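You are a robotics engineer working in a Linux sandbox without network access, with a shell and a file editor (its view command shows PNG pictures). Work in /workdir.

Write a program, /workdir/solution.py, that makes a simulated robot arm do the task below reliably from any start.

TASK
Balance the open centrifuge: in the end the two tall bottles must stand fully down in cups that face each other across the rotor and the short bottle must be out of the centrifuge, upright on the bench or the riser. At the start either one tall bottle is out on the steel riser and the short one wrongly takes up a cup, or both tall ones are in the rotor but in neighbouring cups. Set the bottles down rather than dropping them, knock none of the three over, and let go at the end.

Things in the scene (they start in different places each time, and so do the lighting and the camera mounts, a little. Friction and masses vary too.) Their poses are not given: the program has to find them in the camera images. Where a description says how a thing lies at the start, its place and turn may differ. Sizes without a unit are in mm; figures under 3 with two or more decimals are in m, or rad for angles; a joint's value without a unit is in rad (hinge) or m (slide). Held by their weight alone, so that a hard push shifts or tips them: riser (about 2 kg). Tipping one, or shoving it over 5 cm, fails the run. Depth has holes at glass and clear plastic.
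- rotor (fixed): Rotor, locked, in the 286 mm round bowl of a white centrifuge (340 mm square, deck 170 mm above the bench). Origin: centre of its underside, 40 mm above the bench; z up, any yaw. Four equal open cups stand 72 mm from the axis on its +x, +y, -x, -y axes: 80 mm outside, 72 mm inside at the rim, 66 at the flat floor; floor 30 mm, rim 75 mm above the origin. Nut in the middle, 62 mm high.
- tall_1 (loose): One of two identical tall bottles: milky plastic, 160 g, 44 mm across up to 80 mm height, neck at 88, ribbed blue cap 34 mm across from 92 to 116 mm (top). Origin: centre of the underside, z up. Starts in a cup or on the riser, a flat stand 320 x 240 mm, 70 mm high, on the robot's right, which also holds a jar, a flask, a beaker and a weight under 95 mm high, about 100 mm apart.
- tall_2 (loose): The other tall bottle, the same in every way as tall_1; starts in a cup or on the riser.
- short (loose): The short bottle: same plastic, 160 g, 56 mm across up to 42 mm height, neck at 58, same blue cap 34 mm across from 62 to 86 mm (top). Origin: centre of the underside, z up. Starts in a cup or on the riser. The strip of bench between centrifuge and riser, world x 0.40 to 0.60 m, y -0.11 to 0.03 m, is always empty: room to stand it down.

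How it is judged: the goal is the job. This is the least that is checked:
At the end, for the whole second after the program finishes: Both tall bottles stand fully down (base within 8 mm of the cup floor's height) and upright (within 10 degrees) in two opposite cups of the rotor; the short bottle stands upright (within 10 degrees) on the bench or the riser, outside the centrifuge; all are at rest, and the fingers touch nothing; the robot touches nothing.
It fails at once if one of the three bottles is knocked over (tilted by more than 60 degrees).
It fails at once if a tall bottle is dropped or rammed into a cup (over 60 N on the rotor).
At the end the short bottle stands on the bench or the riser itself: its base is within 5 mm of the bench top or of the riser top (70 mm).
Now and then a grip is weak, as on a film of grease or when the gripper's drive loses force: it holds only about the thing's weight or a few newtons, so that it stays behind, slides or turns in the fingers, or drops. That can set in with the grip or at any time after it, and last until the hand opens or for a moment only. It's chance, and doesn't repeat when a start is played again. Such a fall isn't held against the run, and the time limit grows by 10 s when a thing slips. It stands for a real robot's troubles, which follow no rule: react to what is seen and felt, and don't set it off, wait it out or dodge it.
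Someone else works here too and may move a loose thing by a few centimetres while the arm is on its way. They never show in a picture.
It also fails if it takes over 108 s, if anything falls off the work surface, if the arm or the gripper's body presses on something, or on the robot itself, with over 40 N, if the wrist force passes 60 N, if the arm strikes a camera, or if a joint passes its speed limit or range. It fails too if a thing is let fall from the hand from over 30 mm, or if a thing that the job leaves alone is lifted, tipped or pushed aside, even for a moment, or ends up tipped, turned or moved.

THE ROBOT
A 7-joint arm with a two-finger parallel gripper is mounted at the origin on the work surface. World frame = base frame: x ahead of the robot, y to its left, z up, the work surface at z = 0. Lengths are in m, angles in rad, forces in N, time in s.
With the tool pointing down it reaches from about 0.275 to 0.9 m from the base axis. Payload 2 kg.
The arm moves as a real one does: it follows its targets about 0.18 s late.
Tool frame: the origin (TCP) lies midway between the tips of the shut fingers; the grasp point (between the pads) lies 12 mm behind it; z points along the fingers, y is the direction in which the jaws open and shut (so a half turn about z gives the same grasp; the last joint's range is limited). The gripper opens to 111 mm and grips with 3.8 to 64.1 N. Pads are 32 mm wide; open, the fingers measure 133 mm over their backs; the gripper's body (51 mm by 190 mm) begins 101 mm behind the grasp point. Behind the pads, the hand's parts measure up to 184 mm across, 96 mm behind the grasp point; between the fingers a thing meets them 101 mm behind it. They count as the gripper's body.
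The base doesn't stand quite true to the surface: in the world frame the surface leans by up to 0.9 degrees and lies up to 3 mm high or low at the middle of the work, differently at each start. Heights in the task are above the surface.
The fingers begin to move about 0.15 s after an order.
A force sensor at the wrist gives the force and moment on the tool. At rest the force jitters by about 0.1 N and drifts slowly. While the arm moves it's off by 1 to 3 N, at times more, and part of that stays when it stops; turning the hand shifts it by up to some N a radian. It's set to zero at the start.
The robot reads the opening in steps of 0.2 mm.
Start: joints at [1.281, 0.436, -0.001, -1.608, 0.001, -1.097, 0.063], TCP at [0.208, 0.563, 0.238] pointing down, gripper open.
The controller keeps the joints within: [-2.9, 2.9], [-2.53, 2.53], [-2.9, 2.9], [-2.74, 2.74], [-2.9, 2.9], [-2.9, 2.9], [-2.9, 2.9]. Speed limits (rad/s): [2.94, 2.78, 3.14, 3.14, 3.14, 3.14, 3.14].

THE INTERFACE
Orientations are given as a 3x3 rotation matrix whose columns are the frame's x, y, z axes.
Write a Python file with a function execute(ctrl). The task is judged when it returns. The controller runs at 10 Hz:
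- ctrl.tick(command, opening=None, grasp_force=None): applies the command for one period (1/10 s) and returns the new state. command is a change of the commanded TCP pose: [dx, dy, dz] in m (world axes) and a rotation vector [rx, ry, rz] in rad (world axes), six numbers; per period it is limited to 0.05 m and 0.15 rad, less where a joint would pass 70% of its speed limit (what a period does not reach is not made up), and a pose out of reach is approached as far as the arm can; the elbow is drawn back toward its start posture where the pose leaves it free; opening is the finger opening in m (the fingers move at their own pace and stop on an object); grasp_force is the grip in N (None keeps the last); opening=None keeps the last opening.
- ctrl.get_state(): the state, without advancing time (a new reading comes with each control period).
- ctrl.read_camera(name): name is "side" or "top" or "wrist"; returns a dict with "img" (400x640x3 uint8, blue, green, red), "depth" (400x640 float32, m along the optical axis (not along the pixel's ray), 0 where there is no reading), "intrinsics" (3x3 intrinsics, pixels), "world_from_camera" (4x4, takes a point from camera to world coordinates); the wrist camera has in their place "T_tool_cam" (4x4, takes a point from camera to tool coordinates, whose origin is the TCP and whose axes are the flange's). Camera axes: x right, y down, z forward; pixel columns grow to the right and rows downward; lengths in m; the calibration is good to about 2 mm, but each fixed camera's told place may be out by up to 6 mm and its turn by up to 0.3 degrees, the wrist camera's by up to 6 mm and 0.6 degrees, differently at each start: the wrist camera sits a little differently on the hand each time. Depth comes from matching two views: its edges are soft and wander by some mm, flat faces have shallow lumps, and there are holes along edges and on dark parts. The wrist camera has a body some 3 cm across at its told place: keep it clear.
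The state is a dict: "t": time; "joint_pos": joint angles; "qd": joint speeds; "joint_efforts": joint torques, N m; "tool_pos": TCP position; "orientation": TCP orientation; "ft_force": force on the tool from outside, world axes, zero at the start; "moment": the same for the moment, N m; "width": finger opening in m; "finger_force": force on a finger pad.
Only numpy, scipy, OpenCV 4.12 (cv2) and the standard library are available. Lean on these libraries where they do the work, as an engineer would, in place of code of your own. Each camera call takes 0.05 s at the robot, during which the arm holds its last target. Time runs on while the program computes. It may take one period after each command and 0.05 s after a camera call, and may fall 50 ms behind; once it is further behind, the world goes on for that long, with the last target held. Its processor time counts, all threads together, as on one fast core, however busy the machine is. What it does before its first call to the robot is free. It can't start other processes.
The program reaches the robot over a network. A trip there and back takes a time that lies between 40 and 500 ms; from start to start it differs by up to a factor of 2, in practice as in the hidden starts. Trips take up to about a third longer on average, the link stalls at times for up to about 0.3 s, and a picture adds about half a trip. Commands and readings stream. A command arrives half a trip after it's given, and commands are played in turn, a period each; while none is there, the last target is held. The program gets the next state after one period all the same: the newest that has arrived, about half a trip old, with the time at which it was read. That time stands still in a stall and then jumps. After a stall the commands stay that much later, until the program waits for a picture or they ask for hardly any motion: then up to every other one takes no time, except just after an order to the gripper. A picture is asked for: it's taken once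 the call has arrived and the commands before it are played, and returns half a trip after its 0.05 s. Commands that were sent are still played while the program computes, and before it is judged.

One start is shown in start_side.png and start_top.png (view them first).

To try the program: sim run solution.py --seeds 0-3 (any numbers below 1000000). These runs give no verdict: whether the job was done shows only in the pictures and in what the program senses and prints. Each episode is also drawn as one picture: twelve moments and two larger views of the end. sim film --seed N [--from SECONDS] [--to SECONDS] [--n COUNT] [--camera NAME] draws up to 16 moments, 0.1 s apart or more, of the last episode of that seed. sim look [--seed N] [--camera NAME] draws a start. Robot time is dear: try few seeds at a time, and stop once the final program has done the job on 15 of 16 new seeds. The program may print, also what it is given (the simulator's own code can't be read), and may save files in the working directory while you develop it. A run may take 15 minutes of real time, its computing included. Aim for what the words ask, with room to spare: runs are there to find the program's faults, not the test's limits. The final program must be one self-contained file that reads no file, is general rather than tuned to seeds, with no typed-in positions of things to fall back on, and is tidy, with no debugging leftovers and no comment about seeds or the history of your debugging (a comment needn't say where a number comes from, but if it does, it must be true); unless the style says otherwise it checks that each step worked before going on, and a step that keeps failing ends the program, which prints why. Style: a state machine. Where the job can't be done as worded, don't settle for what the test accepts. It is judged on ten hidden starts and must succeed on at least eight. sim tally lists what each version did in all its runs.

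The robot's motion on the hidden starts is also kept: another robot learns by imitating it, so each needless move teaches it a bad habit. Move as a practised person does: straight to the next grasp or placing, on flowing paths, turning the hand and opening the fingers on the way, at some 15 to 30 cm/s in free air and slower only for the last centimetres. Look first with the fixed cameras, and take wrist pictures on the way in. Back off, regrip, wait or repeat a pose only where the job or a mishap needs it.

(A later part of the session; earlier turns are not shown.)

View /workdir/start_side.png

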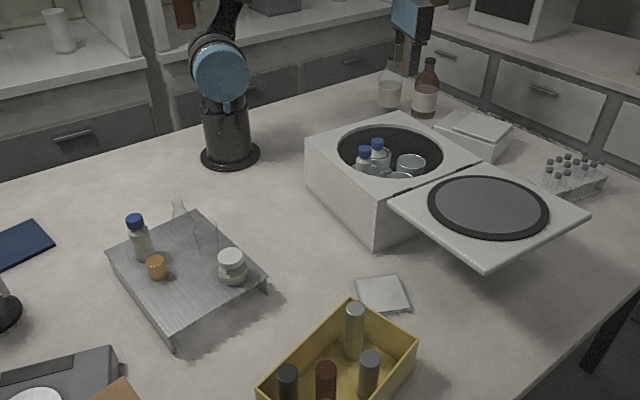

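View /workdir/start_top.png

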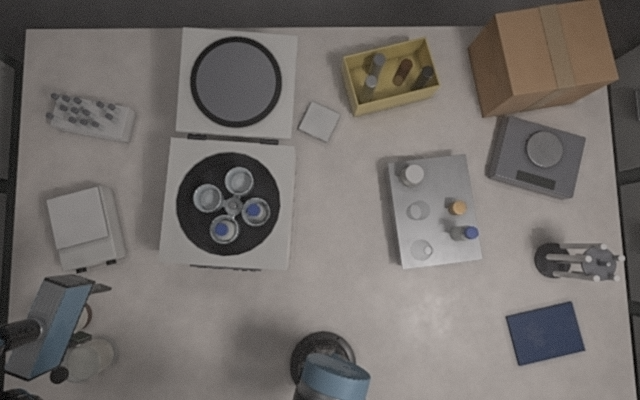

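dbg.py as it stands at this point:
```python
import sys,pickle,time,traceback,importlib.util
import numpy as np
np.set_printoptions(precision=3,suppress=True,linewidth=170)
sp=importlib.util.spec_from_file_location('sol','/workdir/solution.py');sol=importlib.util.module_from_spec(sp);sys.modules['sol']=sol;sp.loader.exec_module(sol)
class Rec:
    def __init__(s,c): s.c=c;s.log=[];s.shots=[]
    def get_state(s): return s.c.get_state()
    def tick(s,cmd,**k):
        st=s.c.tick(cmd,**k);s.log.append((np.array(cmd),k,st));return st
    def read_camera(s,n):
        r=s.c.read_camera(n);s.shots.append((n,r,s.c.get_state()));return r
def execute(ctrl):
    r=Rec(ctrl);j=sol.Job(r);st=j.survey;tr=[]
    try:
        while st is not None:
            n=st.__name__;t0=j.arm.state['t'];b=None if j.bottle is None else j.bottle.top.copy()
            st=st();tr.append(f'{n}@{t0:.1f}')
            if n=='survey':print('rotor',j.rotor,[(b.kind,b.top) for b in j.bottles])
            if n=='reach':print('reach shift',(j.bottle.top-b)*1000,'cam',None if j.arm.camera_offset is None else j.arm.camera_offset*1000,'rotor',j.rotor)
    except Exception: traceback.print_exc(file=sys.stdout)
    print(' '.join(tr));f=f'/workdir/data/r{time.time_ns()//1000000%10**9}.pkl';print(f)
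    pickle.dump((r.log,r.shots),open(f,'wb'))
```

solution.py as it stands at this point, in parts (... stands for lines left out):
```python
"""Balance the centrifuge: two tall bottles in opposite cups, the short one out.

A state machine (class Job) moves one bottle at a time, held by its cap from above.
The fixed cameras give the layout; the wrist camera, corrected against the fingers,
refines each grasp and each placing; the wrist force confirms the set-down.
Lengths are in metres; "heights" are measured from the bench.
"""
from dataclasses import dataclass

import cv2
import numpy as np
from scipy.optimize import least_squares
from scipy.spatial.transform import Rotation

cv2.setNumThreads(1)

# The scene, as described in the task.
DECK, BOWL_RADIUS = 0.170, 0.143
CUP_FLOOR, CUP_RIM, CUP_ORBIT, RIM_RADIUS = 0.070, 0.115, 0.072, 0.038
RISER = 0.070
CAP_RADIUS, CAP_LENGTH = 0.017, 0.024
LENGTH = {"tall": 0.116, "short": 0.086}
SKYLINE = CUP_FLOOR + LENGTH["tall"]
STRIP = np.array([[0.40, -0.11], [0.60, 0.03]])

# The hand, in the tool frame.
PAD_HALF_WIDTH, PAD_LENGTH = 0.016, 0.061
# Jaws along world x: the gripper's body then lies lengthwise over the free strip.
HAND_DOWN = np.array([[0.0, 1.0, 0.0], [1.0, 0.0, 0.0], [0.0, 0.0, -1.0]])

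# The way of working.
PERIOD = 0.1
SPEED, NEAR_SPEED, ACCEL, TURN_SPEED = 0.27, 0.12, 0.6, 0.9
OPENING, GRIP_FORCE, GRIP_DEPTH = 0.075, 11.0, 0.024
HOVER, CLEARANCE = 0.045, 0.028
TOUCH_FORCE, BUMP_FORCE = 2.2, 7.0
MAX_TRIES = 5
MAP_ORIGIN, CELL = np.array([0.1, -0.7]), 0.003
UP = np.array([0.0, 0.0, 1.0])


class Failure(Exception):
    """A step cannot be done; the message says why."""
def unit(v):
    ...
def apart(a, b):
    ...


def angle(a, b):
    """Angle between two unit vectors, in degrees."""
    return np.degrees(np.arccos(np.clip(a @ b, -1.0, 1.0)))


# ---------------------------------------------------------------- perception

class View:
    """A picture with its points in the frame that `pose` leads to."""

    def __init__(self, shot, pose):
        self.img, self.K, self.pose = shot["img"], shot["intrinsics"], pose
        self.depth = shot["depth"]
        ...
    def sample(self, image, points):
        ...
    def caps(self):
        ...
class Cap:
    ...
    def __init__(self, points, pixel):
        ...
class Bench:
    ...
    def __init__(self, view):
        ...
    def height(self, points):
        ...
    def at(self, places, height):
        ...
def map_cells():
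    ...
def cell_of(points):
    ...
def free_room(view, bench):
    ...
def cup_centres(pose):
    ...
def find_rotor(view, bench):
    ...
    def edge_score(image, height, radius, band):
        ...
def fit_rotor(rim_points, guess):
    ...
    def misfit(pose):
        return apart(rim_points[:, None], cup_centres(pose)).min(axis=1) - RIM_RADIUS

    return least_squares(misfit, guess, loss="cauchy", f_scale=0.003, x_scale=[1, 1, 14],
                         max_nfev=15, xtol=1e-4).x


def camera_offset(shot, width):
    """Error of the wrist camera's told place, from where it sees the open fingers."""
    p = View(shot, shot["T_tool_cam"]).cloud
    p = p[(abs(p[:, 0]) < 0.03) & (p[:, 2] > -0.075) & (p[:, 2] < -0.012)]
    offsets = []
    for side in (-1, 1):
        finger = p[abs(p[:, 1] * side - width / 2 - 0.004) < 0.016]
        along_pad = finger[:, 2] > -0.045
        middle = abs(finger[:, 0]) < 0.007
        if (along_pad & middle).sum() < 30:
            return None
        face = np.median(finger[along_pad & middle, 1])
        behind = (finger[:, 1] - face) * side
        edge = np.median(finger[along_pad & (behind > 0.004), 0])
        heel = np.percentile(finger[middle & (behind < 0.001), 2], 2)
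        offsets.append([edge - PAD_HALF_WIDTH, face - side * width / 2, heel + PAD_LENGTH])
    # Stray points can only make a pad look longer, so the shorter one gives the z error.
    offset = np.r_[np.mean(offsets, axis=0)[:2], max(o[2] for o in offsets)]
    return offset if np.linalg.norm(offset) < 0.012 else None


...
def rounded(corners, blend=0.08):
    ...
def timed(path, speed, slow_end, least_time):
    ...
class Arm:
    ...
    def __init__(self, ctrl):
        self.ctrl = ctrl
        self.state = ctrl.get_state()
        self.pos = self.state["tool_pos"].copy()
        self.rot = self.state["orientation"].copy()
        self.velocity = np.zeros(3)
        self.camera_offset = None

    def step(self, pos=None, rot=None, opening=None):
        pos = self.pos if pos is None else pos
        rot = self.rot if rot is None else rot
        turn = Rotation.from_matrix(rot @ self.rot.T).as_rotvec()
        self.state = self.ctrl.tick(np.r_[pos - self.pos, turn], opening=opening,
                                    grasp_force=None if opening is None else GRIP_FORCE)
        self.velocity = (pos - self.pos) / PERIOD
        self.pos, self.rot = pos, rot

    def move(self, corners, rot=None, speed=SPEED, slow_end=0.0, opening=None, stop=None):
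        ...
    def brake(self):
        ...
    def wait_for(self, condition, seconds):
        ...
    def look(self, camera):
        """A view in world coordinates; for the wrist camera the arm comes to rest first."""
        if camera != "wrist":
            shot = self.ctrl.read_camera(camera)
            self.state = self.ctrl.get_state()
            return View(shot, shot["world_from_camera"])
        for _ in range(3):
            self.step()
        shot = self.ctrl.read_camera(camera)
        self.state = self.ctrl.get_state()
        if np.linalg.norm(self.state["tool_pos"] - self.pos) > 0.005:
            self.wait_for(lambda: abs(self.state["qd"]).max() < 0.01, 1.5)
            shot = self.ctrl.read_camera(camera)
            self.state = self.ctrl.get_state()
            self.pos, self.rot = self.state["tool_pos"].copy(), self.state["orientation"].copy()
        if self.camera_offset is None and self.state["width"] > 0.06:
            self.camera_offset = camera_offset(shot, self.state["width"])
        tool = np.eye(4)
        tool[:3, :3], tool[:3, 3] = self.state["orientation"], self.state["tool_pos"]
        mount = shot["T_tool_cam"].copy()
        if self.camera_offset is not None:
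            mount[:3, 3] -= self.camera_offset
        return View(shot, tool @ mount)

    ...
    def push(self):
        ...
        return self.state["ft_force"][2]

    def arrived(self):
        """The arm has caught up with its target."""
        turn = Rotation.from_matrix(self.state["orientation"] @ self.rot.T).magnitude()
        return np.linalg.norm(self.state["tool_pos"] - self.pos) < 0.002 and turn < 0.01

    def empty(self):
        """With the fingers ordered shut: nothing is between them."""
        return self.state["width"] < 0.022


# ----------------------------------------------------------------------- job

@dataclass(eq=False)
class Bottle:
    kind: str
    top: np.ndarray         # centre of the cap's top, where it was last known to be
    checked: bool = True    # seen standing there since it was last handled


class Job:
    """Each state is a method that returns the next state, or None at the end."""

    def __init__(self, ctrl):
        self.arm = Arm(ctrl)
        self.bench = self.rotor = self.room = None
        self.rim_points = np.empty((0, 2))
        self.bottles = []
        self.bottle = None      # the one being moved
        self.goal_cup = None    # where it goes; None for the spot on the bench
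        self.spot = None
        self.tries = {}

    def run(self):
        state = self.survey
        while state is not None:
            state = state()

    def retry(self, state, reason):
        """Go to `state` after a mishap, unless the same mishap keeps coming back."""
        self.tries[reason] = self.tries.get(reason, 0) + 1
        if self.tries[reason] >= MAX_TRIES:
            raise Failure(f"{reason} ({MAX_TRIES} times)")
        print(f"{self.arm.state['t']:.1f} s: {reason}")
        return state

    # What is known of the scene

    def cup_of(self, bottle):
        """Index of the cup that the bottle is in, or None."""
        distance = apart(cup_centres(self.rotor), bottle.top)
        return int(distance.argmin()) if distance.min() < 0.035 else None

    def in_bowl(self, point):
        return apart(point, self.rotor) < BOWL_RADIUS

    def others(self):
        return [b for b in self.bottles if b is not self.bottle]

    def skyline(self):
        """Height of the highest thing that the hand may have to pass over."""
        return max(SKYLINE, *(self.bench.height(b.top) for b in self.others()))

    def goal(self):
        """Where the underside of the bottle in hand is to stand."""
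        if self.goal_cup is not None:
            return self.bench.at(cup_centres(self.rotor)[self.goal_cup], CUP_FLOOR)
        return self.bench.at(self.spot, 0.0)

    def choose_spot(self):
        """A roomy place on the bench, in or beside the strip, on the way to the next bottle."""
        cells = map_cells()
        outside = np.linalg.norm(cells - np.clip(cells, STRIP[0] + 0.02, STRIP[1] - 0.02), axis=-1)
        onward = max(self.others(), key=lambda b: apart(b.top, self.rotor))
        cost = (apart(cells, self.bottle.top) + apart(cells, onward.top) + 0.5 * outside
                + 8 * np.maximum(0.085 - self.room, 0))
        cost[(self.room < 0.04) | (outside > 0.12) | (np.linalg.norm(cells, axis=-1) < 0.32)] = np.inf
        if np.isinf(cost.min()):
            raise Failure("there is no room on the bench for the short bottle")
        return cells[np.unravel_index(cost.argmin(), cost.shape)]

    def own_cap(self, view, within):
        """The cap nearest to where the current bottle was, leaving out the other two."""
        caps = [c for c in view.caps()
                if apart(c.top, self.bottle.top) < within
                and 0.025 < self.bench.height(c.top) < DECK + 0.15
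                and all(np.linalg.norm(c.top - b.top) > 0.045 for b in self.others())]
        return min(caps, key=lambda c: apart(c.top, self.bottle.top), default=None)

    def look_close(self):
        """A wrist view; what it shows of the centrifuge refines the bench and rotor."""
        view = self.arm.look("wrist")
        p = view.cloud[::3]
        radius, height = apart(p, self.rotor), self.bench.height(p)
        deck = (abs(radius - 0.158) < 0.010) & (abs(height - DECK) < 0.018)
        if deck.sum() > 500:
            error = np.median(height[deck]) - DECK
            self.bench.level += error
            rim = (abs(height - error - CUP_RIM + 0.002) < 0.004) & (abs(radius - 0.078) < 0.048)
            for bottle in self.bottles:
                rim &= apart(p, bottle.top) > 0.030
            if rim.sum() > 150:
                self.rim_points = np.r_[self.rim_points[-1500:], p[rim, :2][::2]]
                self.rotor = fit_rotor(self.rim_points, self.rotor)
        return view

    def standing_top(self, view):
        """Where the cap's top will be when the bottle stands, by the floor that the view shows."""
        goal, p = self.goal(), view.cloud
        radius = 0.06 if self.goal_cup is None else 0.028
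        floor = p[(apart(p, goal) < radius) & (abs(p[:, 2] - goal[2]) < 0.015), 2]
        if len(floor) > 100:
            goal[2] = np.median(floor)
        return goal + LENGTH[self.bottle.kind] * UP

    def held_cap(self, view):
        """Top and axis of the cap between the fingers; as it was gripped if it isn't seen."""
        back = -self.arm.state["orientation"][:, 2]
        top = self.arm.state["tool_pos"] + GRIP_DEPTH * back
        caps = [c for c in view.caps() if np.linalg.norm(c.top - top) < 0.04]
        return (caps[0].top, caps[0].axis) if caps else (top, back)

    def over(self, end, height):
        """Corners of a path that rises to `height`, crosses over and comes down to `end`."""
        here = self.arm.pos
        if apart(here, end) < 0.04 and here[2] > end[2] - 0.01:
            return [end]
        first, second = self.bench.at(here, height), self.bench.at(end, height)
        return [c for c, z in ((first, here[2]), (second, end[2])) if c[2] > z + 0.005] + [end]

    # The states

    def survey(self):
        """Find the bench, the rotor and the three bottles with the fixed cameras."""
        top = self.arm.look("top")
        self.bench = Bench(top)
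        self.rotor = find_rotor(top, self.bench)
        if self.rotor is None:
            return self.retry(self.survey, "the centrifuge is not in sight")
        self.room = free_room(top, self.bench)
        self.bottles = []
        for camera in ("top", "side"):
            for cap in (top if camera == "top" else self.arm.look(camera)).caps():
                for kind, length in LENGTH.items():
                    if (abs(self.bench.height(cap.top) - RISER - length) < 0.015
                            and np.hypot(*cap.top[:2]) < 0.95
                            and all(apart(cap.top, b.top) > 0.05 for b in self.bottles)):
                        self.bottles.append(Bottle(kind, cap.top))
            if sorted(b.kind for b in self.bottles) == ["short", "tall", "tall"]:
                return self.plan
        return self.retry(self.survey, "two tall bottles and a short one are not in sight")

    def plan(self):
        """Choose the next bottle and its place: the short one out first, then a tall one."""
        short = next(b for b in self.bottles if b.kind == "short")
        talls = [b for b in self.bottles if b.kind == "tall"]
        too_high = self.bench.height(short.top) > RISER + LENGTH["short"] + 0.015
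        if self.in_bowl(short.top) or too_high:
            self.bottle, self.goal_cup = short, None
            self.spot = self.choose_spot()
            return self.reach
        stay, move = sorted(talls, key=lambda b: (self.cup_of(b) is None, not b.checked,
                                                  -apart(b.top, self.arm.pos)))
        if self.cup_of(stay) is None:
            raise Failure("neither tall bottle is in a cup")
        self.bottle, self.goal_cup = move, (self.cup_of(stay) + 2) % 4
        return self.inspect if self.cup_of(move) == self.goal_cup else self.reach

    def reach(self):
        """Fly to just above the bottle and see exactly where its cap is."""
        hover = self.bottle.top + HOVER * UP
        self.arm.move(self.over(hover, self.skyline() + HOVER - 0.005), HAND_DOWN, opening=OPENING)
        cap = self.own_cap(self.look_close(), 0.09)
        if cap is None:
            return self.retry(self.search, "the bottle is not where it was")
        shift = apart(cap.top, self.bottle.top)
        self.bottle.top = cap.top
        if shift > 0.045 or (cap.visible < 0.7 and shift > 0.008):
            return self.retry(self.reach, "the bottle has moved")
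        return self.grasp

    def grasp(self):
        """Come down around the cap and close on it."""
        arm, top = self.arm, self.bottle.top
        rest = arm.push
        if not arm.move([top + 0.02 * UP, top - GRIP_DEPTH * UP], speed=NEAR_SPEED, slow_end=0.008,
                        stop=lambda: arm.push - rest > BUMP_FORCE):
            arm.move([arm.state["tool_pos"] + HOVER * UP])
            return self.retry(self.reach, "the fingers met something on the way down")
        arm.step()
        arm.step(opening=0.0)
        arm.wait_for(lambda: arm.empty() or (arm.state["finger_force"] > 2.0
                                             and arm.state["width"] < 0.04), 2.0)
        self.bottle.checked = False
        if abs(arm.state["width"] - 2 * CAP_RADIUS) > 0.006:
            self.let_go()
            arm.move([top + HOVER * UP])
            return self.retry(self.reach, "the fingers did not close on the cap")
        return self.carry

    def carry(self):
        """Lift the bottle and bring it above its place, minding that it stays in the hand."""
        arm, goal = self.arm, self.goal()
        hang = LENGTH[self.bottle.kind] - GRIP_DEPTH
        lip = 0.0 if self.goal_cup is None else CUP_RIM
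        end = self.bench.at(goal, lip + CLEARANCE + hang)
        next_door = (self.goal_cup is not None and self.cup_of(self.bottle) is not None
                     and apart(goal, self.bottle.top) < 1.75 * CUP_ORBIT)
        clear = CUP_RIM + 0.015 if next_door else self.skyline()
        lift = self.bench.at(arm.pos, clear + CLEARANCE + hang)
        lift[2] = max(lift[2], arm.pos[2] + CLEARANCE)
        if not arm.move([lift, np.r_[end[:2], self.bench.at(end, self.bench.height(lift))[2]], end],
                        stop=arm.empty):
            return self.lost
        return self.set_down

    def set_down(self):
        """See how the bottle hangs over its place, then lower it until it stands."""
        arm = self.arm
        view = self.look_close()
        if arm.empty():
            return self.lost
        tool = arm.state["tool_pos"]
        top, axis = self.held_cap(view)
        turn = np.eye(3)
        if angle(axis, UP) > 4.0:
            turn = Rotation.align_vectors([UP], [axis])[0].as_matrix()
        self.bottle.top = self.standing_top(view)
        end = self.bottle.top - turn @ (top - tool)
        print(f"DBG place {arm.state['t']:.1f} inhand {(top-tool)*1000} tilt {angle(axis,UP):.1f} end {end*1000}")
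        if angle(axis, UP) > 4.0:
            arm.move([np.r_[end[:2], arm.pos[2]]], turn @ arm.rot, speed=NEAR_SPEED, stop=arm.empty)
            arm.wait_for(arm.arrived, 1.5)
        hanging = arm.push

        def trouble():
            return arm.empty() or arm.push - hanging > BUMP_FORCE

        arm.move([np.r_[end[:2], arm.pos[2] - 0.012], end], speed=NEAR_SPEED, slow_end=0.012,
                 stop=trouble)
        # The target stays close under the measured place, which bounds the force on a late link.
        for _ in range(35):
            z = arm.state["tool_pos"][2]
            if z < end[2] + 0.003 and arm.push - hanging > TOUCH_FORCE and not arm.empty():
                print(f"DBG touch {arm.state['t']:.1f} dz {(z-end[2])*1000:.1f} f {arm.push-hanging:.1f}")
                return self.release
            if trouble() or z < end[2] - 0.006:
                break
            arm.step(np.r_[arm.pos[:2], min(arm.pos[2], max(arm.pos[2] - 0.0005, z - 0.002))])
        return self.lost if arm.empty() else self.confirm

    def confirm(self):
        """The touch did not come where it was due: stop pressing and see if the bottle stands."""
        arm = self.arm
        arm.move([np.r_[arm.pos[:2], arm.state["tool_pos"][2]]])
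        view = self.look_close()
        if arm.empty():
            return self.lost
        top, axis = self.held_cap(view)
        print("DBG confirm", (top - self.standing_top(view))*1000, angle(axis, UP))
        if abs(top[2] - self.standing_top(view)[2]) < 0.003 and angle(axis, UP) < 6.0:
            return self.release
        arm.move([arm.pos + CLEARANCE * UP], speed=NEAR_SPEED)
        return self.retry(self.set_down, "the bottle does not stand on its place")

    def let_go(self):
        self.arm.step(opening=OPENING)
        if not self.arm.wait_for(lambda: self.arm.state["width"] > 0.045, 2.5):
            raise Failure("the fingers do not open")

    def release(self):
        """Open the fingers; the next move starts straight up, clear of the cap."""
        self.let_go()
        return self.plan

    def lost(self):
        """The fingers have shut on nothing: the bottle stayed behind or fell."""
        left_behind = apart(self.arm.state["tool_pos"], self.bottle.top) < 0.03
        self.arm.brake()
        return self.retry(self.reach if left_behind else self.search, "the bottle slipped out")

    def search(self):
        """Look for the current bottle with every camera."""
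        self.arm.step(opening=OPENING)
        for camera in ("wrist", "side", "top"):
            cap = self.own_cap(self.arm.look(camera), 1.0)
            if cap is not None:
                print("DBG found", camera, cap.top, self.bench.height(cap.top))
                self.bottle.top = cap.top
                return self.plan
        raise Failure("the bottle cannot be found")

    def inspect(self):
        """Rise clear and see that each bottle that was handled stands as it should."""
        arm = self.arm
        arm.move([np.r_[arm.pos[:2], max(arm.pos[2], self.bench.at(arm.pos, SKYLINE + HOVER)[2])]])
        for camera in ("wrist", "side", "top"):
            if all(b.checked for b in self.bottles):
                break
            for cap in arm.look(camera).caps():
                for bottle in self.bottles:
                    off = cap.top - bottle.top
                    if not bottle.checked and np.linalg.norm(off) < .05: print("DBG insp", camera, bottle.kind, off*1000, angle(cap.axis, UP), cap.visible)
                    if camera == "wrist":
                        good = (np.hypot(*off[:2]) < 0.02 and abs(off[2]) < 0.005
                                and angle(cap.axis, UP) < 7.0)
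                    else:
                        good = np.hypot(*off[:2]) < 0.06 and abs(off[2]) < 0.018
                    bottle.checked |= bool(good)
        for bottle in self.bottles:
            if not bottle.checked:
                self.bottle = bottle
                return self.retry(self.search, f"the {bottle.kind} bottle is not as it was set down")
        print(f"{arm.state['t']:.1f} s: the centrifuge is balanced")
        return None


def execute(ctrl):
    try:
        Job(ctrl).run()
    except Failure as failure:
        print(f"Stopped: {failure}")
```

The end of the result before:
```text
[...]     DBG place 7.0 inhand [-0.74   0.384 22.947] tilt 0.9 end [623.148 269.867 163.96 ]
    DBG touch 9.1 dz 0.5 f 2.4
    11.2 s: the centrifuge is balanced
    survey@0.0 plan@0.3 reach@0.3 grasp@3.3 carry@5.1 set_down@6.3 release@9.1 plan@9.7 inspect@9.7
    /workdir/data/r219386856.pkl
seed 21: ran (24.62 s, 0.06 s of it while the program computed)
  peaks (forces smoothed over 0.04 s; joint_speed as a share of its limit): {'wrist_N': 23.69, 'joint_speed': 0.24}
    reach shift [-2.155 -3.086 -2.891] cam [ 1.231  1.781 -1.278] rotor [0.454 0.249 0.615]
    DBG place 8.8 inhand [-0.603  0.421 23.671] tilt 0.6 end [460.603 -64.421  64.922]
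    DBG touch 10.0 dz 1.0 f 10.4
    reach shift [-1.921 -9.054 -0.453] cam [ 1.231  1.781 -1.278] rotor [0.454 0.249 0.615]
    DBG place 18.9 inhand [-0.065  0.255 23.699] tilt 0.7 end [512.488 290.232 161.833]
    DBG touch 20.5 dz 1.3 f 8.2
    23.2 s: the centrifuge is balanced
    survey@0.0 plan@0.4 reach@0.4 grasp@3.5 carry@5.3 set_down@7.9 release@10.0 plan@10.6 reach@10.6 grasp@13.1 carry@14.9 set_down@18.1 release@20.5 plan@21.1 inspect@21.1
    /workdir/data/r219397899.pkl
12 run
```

```bash
cd /workdir; cp solution.py v_simple.py; python3 - <<'E'
s=open('solution.py').read()
def rep(a,b):
    global s
    assert s.count(a)==1,a
    s=s.replace(a,b)
rep('''refines each grasp and each placing; the wrist force confirms the set-down.
''','''refines each grasp and each placing; the wrist force confirms the set-down.

    survey -> plan -> reach -> grasp -> carry -> set_down -> release -> plan ... -> inspect

Only a mishap leads to confirm, lost, search, size_up, retake and stand_up.
''')
rep("RISER = 0.070\n","RISER, RISER_LOAD = 0.070, 0.095\n")
rep('''SKYLINE =''','''# Outlines: distances from the cap's top, and the radii there.
OUTLINE = {"tall": ([0.024, 0.028, 0.036], [0.017, 0.014, 0.022]),
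           "short": ([0.024, 0.028, 0.044], [0.017, 0.014, 0.028])}
SKYLINE =''')
rep("""OPENING, GRIP_FORCE, GRIP_DEPTH = 0.075, 11.0, 0.024
""","""OPENING, GRIP_DEPTH = 0.075, 0.024
GRIP_FORCE, FIRM_FORCE = 11.0, 30.0     # for a hanging bottle; for one held askew
""")
rep("MAX_TRIES = 5","MAX_TRIES = 7")
rep('''# ---------------------------------------------------------------- perception
''','''def turn_upright(axis):
    """The smallest rotation that makes `axis` vertical."""
    return Rotation.align_vectors([UP], [axis])[0].as_matrix()


def spin(degrees, about=UP):
    return Rotation.from_rotvec(degrees * about, degrees=True).as_matrix()


# ---------------------------------------------------------------- perception
''')
rep('''def camera_offset(''','''def off_bottle(points, top, axis, kind):
    """Rough signed distance of points from a bottle's surface; negative inside."""
    offset = points - top
    down = -(offset * axis).sum(axis=-1)
    radial = np.sqrt(np.maximum((offset ** 2).sum(axis=-1) - down ** 2, 0))
    ends = np.maximum(-down, down - LENGTH[kind])
    return np.maximum(radial - np.interp(down, *OUTLINE[kind]), ends)


def fit_bottle(view, cap, kind, likely_axis=UP, spread=115):
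    """Top and axis of a bottle that may lie any way, from the points around its cap."""
    blue = cap.points[::len(cap.points) // 200 + 1]
    middle = blue.mean(axis=0)
    middle += 0.009 * unit(middle - view.pose[:3, 3])
    near = view.cloud[np.linalg.norm(view.cloud - middle, axis=1) < LENGTH[kind]]
    near = near[::len(near) // 2500 + 1].astype(float)
    axes = Rotation.random(900, np.random.default_rng(0)).apply(UP)
    axes = axes[axes @ likely_axis > np.cos(np.radians(spread))]
    gaps = off_bottle(near, middle + CAP_LENGTH / 2 * axes[:, None], axes[:, None], kind)
    best = (np.exp(-(gaps / 0.004) ** 2).sum(axis=1) - (gaps < -0.008).sum(axis=1)).argmax()
    pose = np.r_[middle + CAP_LENGTH / 2 * axes[best], axes[best]]

    def misfit(pose, body):
        top, axis = pose[:3], unit(pose[3:])
        past_cap = np.maximum((top - blue) @ axis - CAP_LENGTH, 0)
        return np.r_[off_bottle(np.r_[body, blue], top, axis, kind), past_cap,
                     0.01 * (np.linalg.norm(pose[3:]) - 1)]

    for band in (0.010, 0.004):
        body = near[abs(off_bottle(near, pose[:3], unit(pose[3:]), kind)) < band]
        pose = least_squares(misfit, pose, args=(body,), loss="cauchy", f_scale=band / 4,
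                             x_scale=[1, 1, 1, 15, 15, 15], max_nfev=15).x
    return pose[:3], unit(pose[3:])


class Relief:
    """A height map of the scene, for finding hand poses that touch nothing."""

    def __init__(self, view, bench):
        self.bench = bench
        self.heights = cv2.dilate(np.maximum(self.raster(view.cloud), 0), np.ones((5, 5)))
        holes = cv2.medianBlur((~view.valid).astype(np.uint8), 7)
        self.glass = view.sample(holes, bench.at(map_cells(), RISER)) > 0.5
        inner, outer = CAP_RADIUS + 0.004, OPENING / 2 + 0.011
        finger = np.mgrid[-0.016:0.016:5j, inner:outer:7j, -0.11:0:16j].reshape(3, -1).T
        body = np.mgrid[-0.033:0.033:5j, -0.103:0.103:15j, -0.25:-0.10:11j].reshape(3, -1).T
        camera = np.mgrid[0.04:0.105:5j, -0.01:0.05:5j, -0.24:-0.17:5j].reshape(3, -1).T
        wrist = np.mgrid[-0.08:0.08:7j, -0.08:0.08:7j, -0.45:-0.27:7j].reshape(3, -1).T
        self.hand = np.r_[finger, finger * [1, -1, 1], body, camera, wrist]

    def raster(self, points):
        """The highest point in each cell; -1 where there is none."""
        height = self.bench.height(points)
        cells = np.full(map_cells().shape[:2], -1.0)
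        np.maximum.at(cells, cell_of(points[height < 0.3]), height[height < 0.3])
        return cells

    def update(self, points):
        seen = self.raster(points)
        self.heights = np.where(seen > -1, seen, self.heights)

    def set_around(self, place, radius, height):
        around = apart(map_cells(), place) < radius
        self.heights[around], self.glass[around] = height, False

    def admits(self, pos, rot):
        """The open hand can come straight down to this pose."""
        points = self.hand @ rot.T + pos
        cells = cell_of(points)
        below = np.where(self.glass[cells], RISER + RISER_LOAD, self.heights[cells])
        return (self.bench.height(points) > below).all()


def camera_offset(''')
rep("self.velocity = np.zeros(3)\n","self.velocity = np.zeros(3)\n        self.force = GRIP_FORCE\n")
rep("""opening=opening,
                                    grasp_force=None if opening is None else GRIP_FORCE)""","""opening=opening,
                                    grasp_force=self.force)""")
rep("""        if np.linalg.norm(self.state["tool_pos"] - self.pos) > 0.005:
""","""        if not self.arrived():
""")
rep("< 0.002 and turn < 0.01","< 0.004 and turn < 0.02")
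rep('''    def empty(self):''','''    def can_turn_to(self, pos, rot):
        """The pose suits the arm: wrist well within reach, last joint well within range."""
        def twist(pos, rot):
            radial = np.array([pos[0], pos[1], 0.0])
            return np.arctan2(rot[:, 1] @ radial, rot[:, 1] @ np.cross(radial, UP))

        wrist = pos - 0.33 * rot[:, 2]
        return (0.28 < np.hypot(*wrist[:2]) < 0.78 and abs(twist(pos, rot)) < 2.2
                and abs(twist(pos, rot) - twist(self.pos, self.rot)) < 2.6)

    def turn_to(self, rot):
        """Angle from the commanded orientation to `rot`, in degrees."""
        return np.degrees(Rotation.from_matrix(rot @ self.rot.T).magnitude())

    def off_hand(self, points):
        """Which points are not on the open hand itself."""
        p = (points - self.state["tool_pos"]) @ self.state["orientation"]
        return ~((p[..., 2] < -0.09) & (abs(p[..., 0]) < 0.05)
                 | (p[..., 2] < 0.01) & (abs(p[..., 0]) < 0.03) & (abs(p[..., 1]) < 0.065))

    def empty(self):''')
a=s.index("@dataclass(eq=False)");b=s.index("def execute")
s=s[:a]+'''@dataclass(eq=False)
class Bottle:
    kind: str
    top: np.ndarray         # centre of the cap's top, where it was last known to be
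    axis: np.ndarray        # from the underside to the cap
    checked: bool = True    # seen there since it was last handled

    @property
    def upright(self):
        return angle(self.axis, UP) < 7.0


class Job:
    """Each state is a method that returns the next state, or None at the end."""

    def __init__(self, ctrl):
        self.arm = Arm(ctrl)
        self.home = self.arm.pos
        self.overview = self.bench = self.rotor = self.room = self.relief = None
        self.rim_points = np.empty((0, 2))
        self.bottles, self.first_places = [], []
        self.bottle = None      # the one being moved
        self.grip = None        # TCP position at which to take it
        self.held = None        # its top and axis in the tool frame, as taken
        self.goal_cup = None    # where it goes; None for `spot` on the bench
        self.spot = None
        self.tries = {}

    def run(self):
        state = self.survey
        while state is not None:
            state = state()

    def retry(self, state, reason):
        """Go to `state` after a mishap, unless the same mishap keeps coming back."""
        self.tries[reason] = self.tries.get(reason, 0) + 1
        if self.tries[reason] >= MAX_TRIES:
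            raise Failure(f"{reason} ({MAX_TRIES} times)")
        print(f"{self.arm.state['t']:.1f} s: {reason}")
        return state

    # What is known of the scene

    def stands_at(self, bottle, level):
        base = self.bench.height(bottle.top) - LENGTH[bottle.kind]
        return bottle.upright and abs(base - level) < 0.007

    def cup_of(self, bottle):
        """Index of the cup that the bottle stands in, or None."""
        distance = apart(cup_centres(self.rotor), bottle.top)
        inside = distance.min() < 0.035 and self.stands_at(bottle, CUP_FLOOR)
        return int(distance.argmin()) if inside else None

    def stands_outside(self, bottle):
        return (apart(bottle.top, self.rotor) > BOWL_RADIUS
                and (self.stands_at(bottle, 0.0) or self.stands_at(bottle, RISER)))

    def others(self):
        return [b for b in self.bottles if b is not self.bottle]

    def skyline(self, bottles):
        """Height of the highest thing to pass over, these bottles included."""
        return max(SKYLINE, *(self.bench.height(b.top) for b in bottles))

    def goal(self):
        """Where the underside of the bottle in hand is to stand."""
        if self.goal_cup is None:
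            return self.bench.at(self.spot, 0.0)
        return self.bench.at(cup_centres(self.rotor)[self.goal_cup], CUP_FLOOR)

    def spots(self):
        """Free places on the bench, best first: roomy, near the strip, on the way onward."""
        cells, room = map_cells()[::3, ::3], self.room[::3, ::3]
        outside = apart(cells, np.clip(cells, STRIP[0] + 0.02, STRIP[1] - 0.02))
        onward = max(self.others(), key=lambda b: apart(b.top, self.rotor))
        cost = (apart(cells, self.bottle.top) + apart(cells, onward.top) + 0.5 * outside
                + 8 * np.maximum(0.085 - room, 0))
        usable = (room > 0.04) & (outside < 0.25) & (np.linalg.norm(cells, axis=-1) > 0.32)
        if not usable.any():
            raise Failure("there is no room on the bench for the short bottle")
        return cells[usable][cost[usable].argsort()]

    def own_cap(self, view, within):
        """The cap nearest to where the current bottle was, leaving out the other two."""
        caps = [c for c in view.caps()
                if apart(c.top, self.bottle.top) < within
                and 0.025 < self.bench.height(c.top) < DECK + 0.15
                and all(np.linalg.norm(c.top - b.top) > 0.035 for b in self.others())]
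        return min(caps, key=lambda c: apart(c.top, self.bottle.top), default=None)

    def held_pose(self, view):
        """Top and axis of the bottle between the fingers; as it was taken if it isn't seen."""
        rot = self.arm.state["orientation"]
        top, axis = self.arm.state["tool_pos"] + rot @ self.held[0], rot @ self.held[1]
        cap = min(view.caps(), key=lambda c: np.linalg.norm(c.top - top), default=None)
        if cap is None or np.linalg.norm(cap.top - top) > 0.04:
            return top, axis
        if cap.visible > 0.65 and angle(cap.axis, -rot[:, 2]) < 12:
            return cap.top, cap.axis
        return fit_bottle(view, cap, self.bottle.kind, axis, spread=60)

    def standing_top(self, view):
        """Where the cap's top will be when the bottle stands, by the floor that the view shows."""
        goal, p = self.goal(), view.cloud
        radius = 0.06 if self.goal_cup is None else 0.028
        floor = p[(apart(p, goal) < radius) & (abs(p[:, 2] - goal[2]) < 0.015), 2]
        if len(floor) > 200:
            goal[2] = np.median(floor)
        return goal + LENGTH[self.bottle.kind] * UP

    def look_close(self):
        """A wrist view; what it shows of the centrifuge refines the bench and rotor."""
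        view = self.arm.look("wrist")
        p = view.cloud[::3]
        radius, height = apart(p, self.rotor), self.bench.height(p)
        deck = (abs(radius - 0.158) < 0.010) & (abs(height - DECK) < 0.018)
        if deck.sum() > 500:
            error = np.median(height[deck]) - DECK
            self.bench.level += error
            rim = (abs(height - error - CUP_RIM + 0.002) < 0.004) & (abs(radius - 0.078) < 0.048)
            for bottle in self.bottles:
                bottle.top = bottle.top + error * UP
                rim &= apart(p, bottle.top) > 0.030
            if rim.sum() > 150:
                self.rim_points = np.r_[self.rim_points[-1500:], p[rim, :2][::2]]
                self.rotor = fit_rotor(self.rim_points, self.rotor)
        return view

    def map_surroundings(self, view):
        """Renew the relief from the overview and a wrist view, without the current bottle."""
        self.relief = Relief(self.overview, self.bench)
        self.relief.glass[apart(map_cells(), self.rotor) < BOWL_RADIUS + 0.03] = False
        for place in self.first_places:
            in_cup = apart(place, self.rotor) < BOWL_RADIUS
            self.relief.set_around(place, 0.04, CUP_RIM if in_cup else RISER)
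        for other in self.others():
            self.relief.set_around(other.top, 0.03, self.bench.height(other.top))
        own = off_bottle(view.points, self.bottle.top, self.bottle.axis, self.bottle.kind) < 0.004
        skip = (own | ~self.arm.off_hand(view.points)) & view.valid
        skip = cv2.dilate(skip.astype(np.uint8), np.ones((11, 11))) > 0
        self.relief.update(view.points[view.valid & ~skip])

    def choose_grip(self):
        """The nearest free hand pose around the cap. The jaws close across the bottle's lean,
        and the hand takes on part of that lean, so that it needn't lie flat afterwards."""
        axis = self.bottle.axis
        lean = angle(axis, UP)
        if self.bottle.upright:
            options = [spin(yaw) @ HAND_DOWN for yaw in range(-180, 180, 15)]
        else:
            across = unit(np.cross(UP, axis))
            level = [np.c_[np.cross(jaw, -UP), jaw, -UP] for jaw in (across, -across)]
            options = [spin(roll, axis) @ spin(tilt, across) @ rot for rot in level
                       for tilt in range(0, 61, 10) if -10 < lean - tilt < 58
                       for roll in (0, 15, -15, 30, -30)]

        def cost(rot):
            tilt_now, tilt_after = angle(-rot[:, 2], UP), angle(-rot[:, 2], axis)
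            return (0.3 * self.arm.turn_to(rot) + max(tilt_now, tilt_after - 5)
                    + 100 * abs(rot[2, 1]))

        middle = self.bottle.top - CAP_LENGTH / 2 * axis
        for depth in (0.010, 0.006):
            for rot in sorted(options, key=cost):
                pos = middle + depth * rot[:, 2]
                if self.arm.can_turn_to(pos, rot) and self.relief.admits(pos, rot):
                    return pos, rot
        return None

    def over(self, end):
        """Corners of a path on which the empty hand rises, crosses over and comes down to `end`."""
        here, height = self.arm.pos, self.skyline(self.bottles) + HOVER - 0.005
        if apart(here, end) < 0.04 and here[2] > end[2] - 0.01:
            return [end]
        first, second = self.bench.at(here, height), self.bench.at(end, height)
        return [c for c, z in ((first, here[2]), (second, end[2])) if c[2] > z + 0.005] + [end]

    def let_go(self):
        self.arm.force = GRIP_FORCE
        self.arm.step(opening=OPENING)
        if not self.arm.wait_for(lambda: self.arm.state["width"] > 0.045, 2.5):
            raise Failure("the fingers do not open")

    # The states of the plain job

    def survey(self):
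        """Find the bench, the rotor and the three bottles with the fixed cameras."""
        top = self.overview = self.arm.look("top")
        self.bench = Bench(top)
        self.rotor = find_rotor(top, self.bench)
        if self.rotor is None:
            return self.retry(self.survey, "the centrifuge is not in sight")
        self.room = free_room(top, self.bench)
        self.bottles = []
        for camera in ("top", "side"):
            view = top if camera == "top" else self.arm.look(camera)
            bench = self.bench if view is top else Bench(view)
            for cap in view.caps():
                for kind, length in LENGTH.items():
                    if (abs(bench.height(cap.top) - RISER - length) < 0.015
                            and np.hypot(*cap.top[:2]) < 0.95
                            and all(apart(cap.top, b.top) > 0.05 for b in self.bottles)):
                        self.bottles.append(Bottle(kind, self.bench.at(cap.top, RISER + length), UP))
            if sorted(b.kind for b in self.bottles) == ["short", "tall", "tall"]:
                self.first_places = [b.top for b in self.bottles]
                return self.plan
        return self.retry(self.survey, "two tall bottles and a short one are not in sight")

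    def plan(self):
        """Choose the next bottle and its place: the short one out first, then a tall one."""
        short = next(b for b in self.bottles if b.kind == "short")
        if not self.stands_outside(short):
            self.bottle, self.goal_cup = short, None
            self.spot = self.spots()[0]
            return self.reach
        stay, move = sorted((b for b in self.bottles if b is not short),
                            key=lambda b: (self.cup_of(b) is None, -apart(b.top, self.arm.pos)))
        if self.cup_of(stay) is None:
            raise Failure("neither tall bottle stands in a cup")
        self.bottle, self.goal_cup = move, (self.cup_of(stay) + 2) % 4
        return self.inspect if self.cup_of(move) == self.goal_cup else self.reach

    def reach(self):
        """Fly to just above the bottle and see exactly where its cap is."""
        bottle = self.bottle
        if not (self.stands_at(bottle, RISER) or self.stands_at(bottle, DECK)):
            return self.retake
        self.arm.move(self.over(bottle.top + HOVER * UP), HAND_DOWN, opening=OPENING)
        cap = self.own_cap(self.look_close(), 0.09)
        if cap is None:
            return self.retry(self.search, "the bottle is not where it was")
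        shift, bottle.top = cap.top - bottle.top, cap.top
        moved = np.hypot(*shift[:2])
        if abs(shift[2]) < 0.012 and (moved > 0.045 or (moved > 0.008 and cap.visible < 0.7)):
            return self.retry(self.reach, "the bottle has moved")
        if abs(shift[2]) > 0.012 or angle(cap.axis, UP) > 7.0:
            return self.retry(self.size_up, "the bottle does not stand as it did")
        self.grip = cap.top - GRIP_DEPTH * UP
        return self.grasp

    def grasp(self):
        """Come down around the cap and close on it."""
        arm, bottle = self.arm, self.bottle
        hover, rest = self.grip + (HOVER + GRIP_DEPTH) * UP, arm.push
        if not arm.move([self.grip + 0.044 * UP, self.grip], speed=NEAR_SPEED, slow_end=0.008,
                        stop=lambda: arm.push - rest > BUMP_FORCE):
            arm.move([hover])
            return self.retry(self.reach, "the fingers met something on the way down")
        arm.force = GRIP_FORCE if bottle.upright else FIRM_FORCE
        arm.step()
        arm.step(opening=0.0)
        arm.wait_for(lambda: arm.empty() or (arm.state["finger_force"] > 2.0
                                             and arm.state["width"] < 0.042), 2.0)
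        bottle.checked = False
        if abs(arm.state["width"] - 2 * CAP_RADIUS) > 0.008:
            self.let_go()
            arm.move([hover])
            return self.retry(self.reach, "the fingers did not close on the cap")
        self.held = (bottle.top - arm.pos) @ arm.rot, bottle.axis @ arm.rot
        return self.carry if bottle.upright and arm.turn_to(HAND_DOWN) < 5 else self.stand_up

    def carry(self):
        """Lift the bottle and bring it above its place, minding that it stays in the hand."""
        arm, goal = self.arm, self.goal()
        above = LENGTH[self.bottle.kind] - GRIP_DEPTH + CLEARANCE
        end = self.bench.at(goal, above + (0.0 if self.goal_cup is None else CUP_RIM))
        next_cup = (self.goal_cup is not None and self.cup_of(self.bottle) is not None
                    and apart(goal, self.bottle.top) < 1.75 * CUP_ORBIT)
        height = above + (CUP_RIM + 0.015 if next_cup else self.skyline(self.others()))
        path = [self.bench.at(arm.pos, height), self.bench.at(end, height), end]
        return self.set_down if arm.move(path, stop=arm.empty) else self.lost

    def set_down(self):
        """See how the bottle hangs over its place, then lower it until it is felt to stand."""
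        arm, bottle = self.arm, self.bottle
        view = self.look_close()
        if arm.empty():
            return self.lost
        top, axis = self.held_pose(view)
        askew = angle(axis, UP) > 4.0
        turn = turn_upright(axis) if askew else np.eye(3)
        bottle.top, bottle.axis = self.standing_top(view), UP
        end = bottle.top - turn @ (top - arm.state["tool_pos"])
        print(f"DBG place {arm.state['t']:.1f} inhand {(top-arm.state['tool_pos'])*1000} tilt {angle(axis,UP):.1f} end {end*1000}")
        if askew:
            arm.move([np.r_[end[:2], arm.pos[2]]], turn @ arm.rot, NEAR_SPEED, stop=arm.empty)
            arm.wait_for(arm.arrived, 1.5)
        arm.force, hanging = GRIP_FORCE, arm.push

        def trouble():
            return arm.empty() or arm.push - hanging > BUMP_FORCE

        in_line = np.r_[end[:2], max(arm.pos[2] - 0.012, end[2])]
        arm.move([in_line, end], speed=NEAR_SPEED, slow_end=0.012, stop=trouble)
        # The target stays close under the measured place, which bounds the force on a late link.
        for _ in range(35):
            z = arm.state["tool_pos"][2]
            if z < end[2] + 0.003 and arm.push - hanging > TOUCH_FORCE and not arm.empty():
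                print(f"DBG touch {arm.state['t']:.1f} dz {(z-end[2])*1000:.1f} f {arm.push-hanging:.1f}")
                return self.release
            if trouble() or z < end[2] - 0.006:
                break
            arm.step(np.r_[arm.pos[:2], min(arm.pos[2], max(arm.pos[2] - 0.0005, z - 0.002))])
        return self.lost if arm.empty() else self.confirm

    def release(self):
        """Open the fingers; the next move starts straight up, clear of the cap."""
        self.let_go()
        if self.arm.turn_to(HAND_DOWN) > 5:
            self.arm.move([self.bench.at(self.arm.pos, self.skyline(self.bottles) + HOVER)])
        return self.plan

    def inspect(self):
        """Rise clear and see that each bottle that was handled stands as it should."""
        arm = self.arm
        clear = self.bench.at(arm.pos, SKYLINE + HOVER)
        arm.move([clear if clear[2] > arm.pos[2] else arm.pos], HAND_DOWN)
        for camera in ("wrist", "side", "top"):
            unseen = [b for b in self.bottles if not b.checked]
            for cap in arm.look(camera).caps() if unseen else []:
                for bottle in unseen:
                    aside, rise = apart(cap.top, bottle.top), abs(cap.top[2] - bottle.top[2])
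                    if camera == "wrist":
                        bottle.checked |= aside < 0.02 and rise < 0.005 and angle(cap.axis, UP) < 7
                    elif bottle.kind == "short":
                        bottle.checked |= aside < 0.06 and rise < 0.018
        for bottle in self.bottles:
            if not bottle.checked:
                self.bottle = bottle
                return self.retry(self.search, f"the {bottle.kind} bottle is not as it was set down")
        print(f"{arm.state['t']:.1f} s: the centrifuge is balanced")
        return None

    # The states after a mishap

    def confirm(self):
        """The touch did not come where it was due: stop pressing and see if the bottle stands."""
        arm = self.arm
        arm.move([np.r_[arm.pos[:2], arm.state["tool_pos"][2]]])
        view = self.look_close()
        if arm.empty():
            return self.lost
        top, axis = self.held_pose(view)
        print("DBG confirm", (top - self.standing_top(view))*1000, angle(axis, UP))
        if abs(top[2] - self.standing_top(view)[2]) < 0.003 and angle(axis, UP) < 6.0:
            return self.release
        arm.move([arm.pos + CLEARANCE * UP], speed=NEAR_SPEED)
        return self.retry(self.set_down, "the bottle does not stand on its place")

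    def lost(self):
        """The fingers have shut on nothing: the bottle stayed behind or fell."""
        left_behind = (apart(self.arm.state["tool_pos"], self.grip) < 0.03
                       and apart(self.bottle.top, self.grip) < 0.03)
        self.arm.brake()
        return self.retry(self.reach if left_behind else self.search, "the bottle slipped out")

    def search(self):
        """Look for the current bottle with every camera; if need be, with the arm out of the way."""
        self.arm.step(opening=OPENING)
        for cameras in (("wrist", "side", "top"), ("top", "side")):
            for camera in cameras:
                cap = self.own_cap(self.arm.look(camera), 1.0)
                if cap is not None:
                    print("DBG found", camera, cap.top, self.bench.height(cap.top))
                    self.bottle.top = cap.top
                    return self.size_up
            aside = self.home + 0.1 * UP
            self.arm.move([np.r_[self.arm.pos[:2], aside[2]], aside], HAND_DOWN)
            self.arm.wait_for(self.arm.arrived, 1.5)
        raise Failure(f"the {self.bottle.kind} bottle cannot be found")

    def size_up(self):
        """From high above the bottle, measure how it stands or lies and what is around it."""
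        arm, bottle = self.arm, self.bottle
        if not 0.28 < np.hypot(*bottle.top[:2]) < 0.88:
            raise Failure(f"the {bottle.kind} bottle is out of reach")
        arm.move(self.over(self.bench.at(bottle.top, self.skyline(self.bottles) + HOVER)),
                 HAND_DOWN, opening=OPENING)
        view = self.look_close()
        cap = self.own_cap(view, 0.15)
        if cap is None:
            return self.retry(self.search, "the bottle is not where it was")
        if apart(cap.top, bottle.top) > 0.035:
            bottle.top = cap.top
            return self.retry(self.size_up, "the bottle has moved")
        bottle.top, bottle.axis = fit_bottle(view, cap, bottle.kind)
        bottle.checked = True
        print("DBG size_up", bottle.top, self.bench.height(bottle.top), bottle.axis)
        self.map_surroundings(view)
        return self.plan

    def retake(self):
        """Turn the hand to suit a bottle that has fallen, and check that it lies still."""
        arm, bottle = self.arm, self.bottle
        if self.relief is None or not bottle.checked:
            return self.size_up
        grip = self.choose_grip()
        if grip is None:
            raise Failure(f"the {bottle.kind} bottle lies where the hand cannot get at its cap")
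        pos, rot = grip
        print("DBG grip", pos, rot[:, 2], rot[:, 1])
        arm.move([self.bench.at(pos, self.skyline(self.bottles) + HOVER)], rot)
        arm.move([pos + 0.05 * UP])
        view = arm.look("wrist")
        cap = self.own_cap(view, 0.05)
        if cap is not None:
            top, axis = fit_bottle(view, cap, bottle.kind, bottle.axis, spread=40)
            print("DBG again", (top - bottle.top) * 1000, angle(axis, bottle.axis), arm.turn_to(rot))
            if (np.linalg.norm(top - bottle.top) < 0.012 and angle(axis, bottle.axis) < 10
                    and arm.turn_to(rot) < 5):
                self.grip, bottle.top = pos + top - bottle.top, top
                return self.grasp
        arm.move([self.bench.at(pos, self.skyline(self.bottles) + HOVER)])
        return self.retry(self.size_up, "the bottle has moved")

    def stand_up(self):
        """Lift a bottle that was taken askew, turn it upright on the way and bring it over a
        place where the leaning hand has room."""
        arm, length = self.arm, LENGTH[self.bottle.kind]
        upright = turn_upright(self.bottle.axis) @ arm.rot
        places = self.spots()[::3] if self.goal_cup is None else [None]
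        for self.spot, yaw in product(places, sorted(range(-150, 151, 30), key=abs)):
            rot = spin(yaw) @ upright
            pos = self.goal() + length * UP - rot @ self.held[0]
            if arm.can_turn_to(pos, rot) and self.relief.admits(pos, rot):
                break
        else:
            self.let_go()
            raise Failure(f"there is no room to stand the {self.bottle.kind} bottle up")
        print("DBG stand", pos, rot[:, 2], yaw)
        height = self.skyline(self.others()) + length + 0.015
        lip = 0.0 if self.goal_cup is None else CUP_RIM - CUP_FLOOR
        brought = (arm.move([self.bench.at(arm.pos, height)], stop=arm.empty)
                   and arm.move([self.bench.at(pos, height)], rot, stop=arm.empty)
                   and arm.move([pos + (lip + CLEARANCE) * UP], stop=arm.empty))
        return self.set_down if brought else self.lost


'''+s[b:]
rep("from dataclasses import dataclass\n","from dataclasses import dataclass\nfrom itertools import product\n")
open('solution.py','w').write(s)

d=open('dbg.py').read()
d=d.replace("""        st=s.c.tick(cmd,**k)""","""        if s.arm is not None:
            s.n+=1
            if s.n==s.at: k['opening']=.06;print('INJECT',s.arm.state['t'],s.arm.pos)
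            if s.n==s.at+2: k['opening']=0.;s.arm=None
        st=s.c.tick(cmd,**k)""").replace("s.shots=[]\n","s.shots=[];s.arm=None;s.n=0\n")
d=d.replace("""            st=st();""","""            if n=='carry' and not done:
                two=any(b.kind=='tall' and j.cup_of(b) is None for b in j.bottles)
                rng=np.random.default_rng(int(j.first_places[0][0]*1e7))
                want=rng.choice(['short','tall']) if two else 'tall'
                if j.bottle.kind==want: done=True;r.arm=j.arm;r.at=int(rng.integers(10,21)) if two else int(rng.integers(4,9))
            st=st();""").replace("tr=[]","tr=[];done=False")
open('inj.py','w').write(d)
E
cat > t4.py <<'E'
from solution import *
import pickle,glob,time
np.set_printoptions(precision=1,suppress=True)
for f in ['data/r219160545.pkl','data/r219163666.pkl']:
  for n,w,s in pickle.load(open(f,'rb'))[1][1:5]:
    T=np.eye(4);T[:3,:3]=s['orientation'];T[:3,3]=s['tool_pos'];v=View(w,T@w['T_tool_cam'])
    for c in v.caps():
        k='short' if c.top[2]<.17 else 'tall';t=time.time();top,ax=fit_bottle(v,c,k);print(k,(top-c.top)*1000,np.degrees(ax[:2]),np.degrees(c.axis[:2]),round(c.visible,2),time.time()-t)
E
python3 t4.py
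```

```text
short [-0.3 -2.  -0.1] [ 0.3 -0.1] [ 0.1 -0.5] 0.84 0.19625473022460938
tall [ 1.7 -5.3 -0.3] [ 3.5 -1.7] [-0.6  1.5] 0.6 0.14482569694519043
short [-0.2  1.2 -0.8] [-0.1 28.9] [ 0.1 28.9] 0.85 0.12264132499694824
tall [ 0.4 -2.6 -0. ] [0.9 0.2] [0.5 0.8] 0.81 0.11835217475891113
tall [ 0.2 -2.3  0. ] [-0.3  0.8] [-0.1  0.8] 0.85 0.12052536010742188
tall [ 1.5  0.7 -0.2] [1.4 3.4] [-0.9 -0.5] 0.9 0.19244933128356934
short [-0.5 -2.  -0.2] [-0.7 -0.7] [ 0.3 -0.3] 0.84 0.12660479545593262
short [-0.3 -2.2 -0.1] [-0.6 -0. ] [-0.3 -0.2] 0.82 0.1224668025970459
tall [-0.7 -2.4 -0.1] [ 0.3 -0.9] [ 0.  -0.4] 0.82 0.13010549545288086
short [-10.3  -9.5  -0.4] [-23.7 -51. ] [-0.8  5.1] 1.43 0.13747286796569824
tall [-2.  10.4  0.1] [-0.6 -0.1] [ 1.4 -7.1] 0.33 0.1324625015258789
tall [ 0.1 -2.  -0. ] [0.2 0.2] [-0.2 -0.5] 0.83 0.12820029258728027
```

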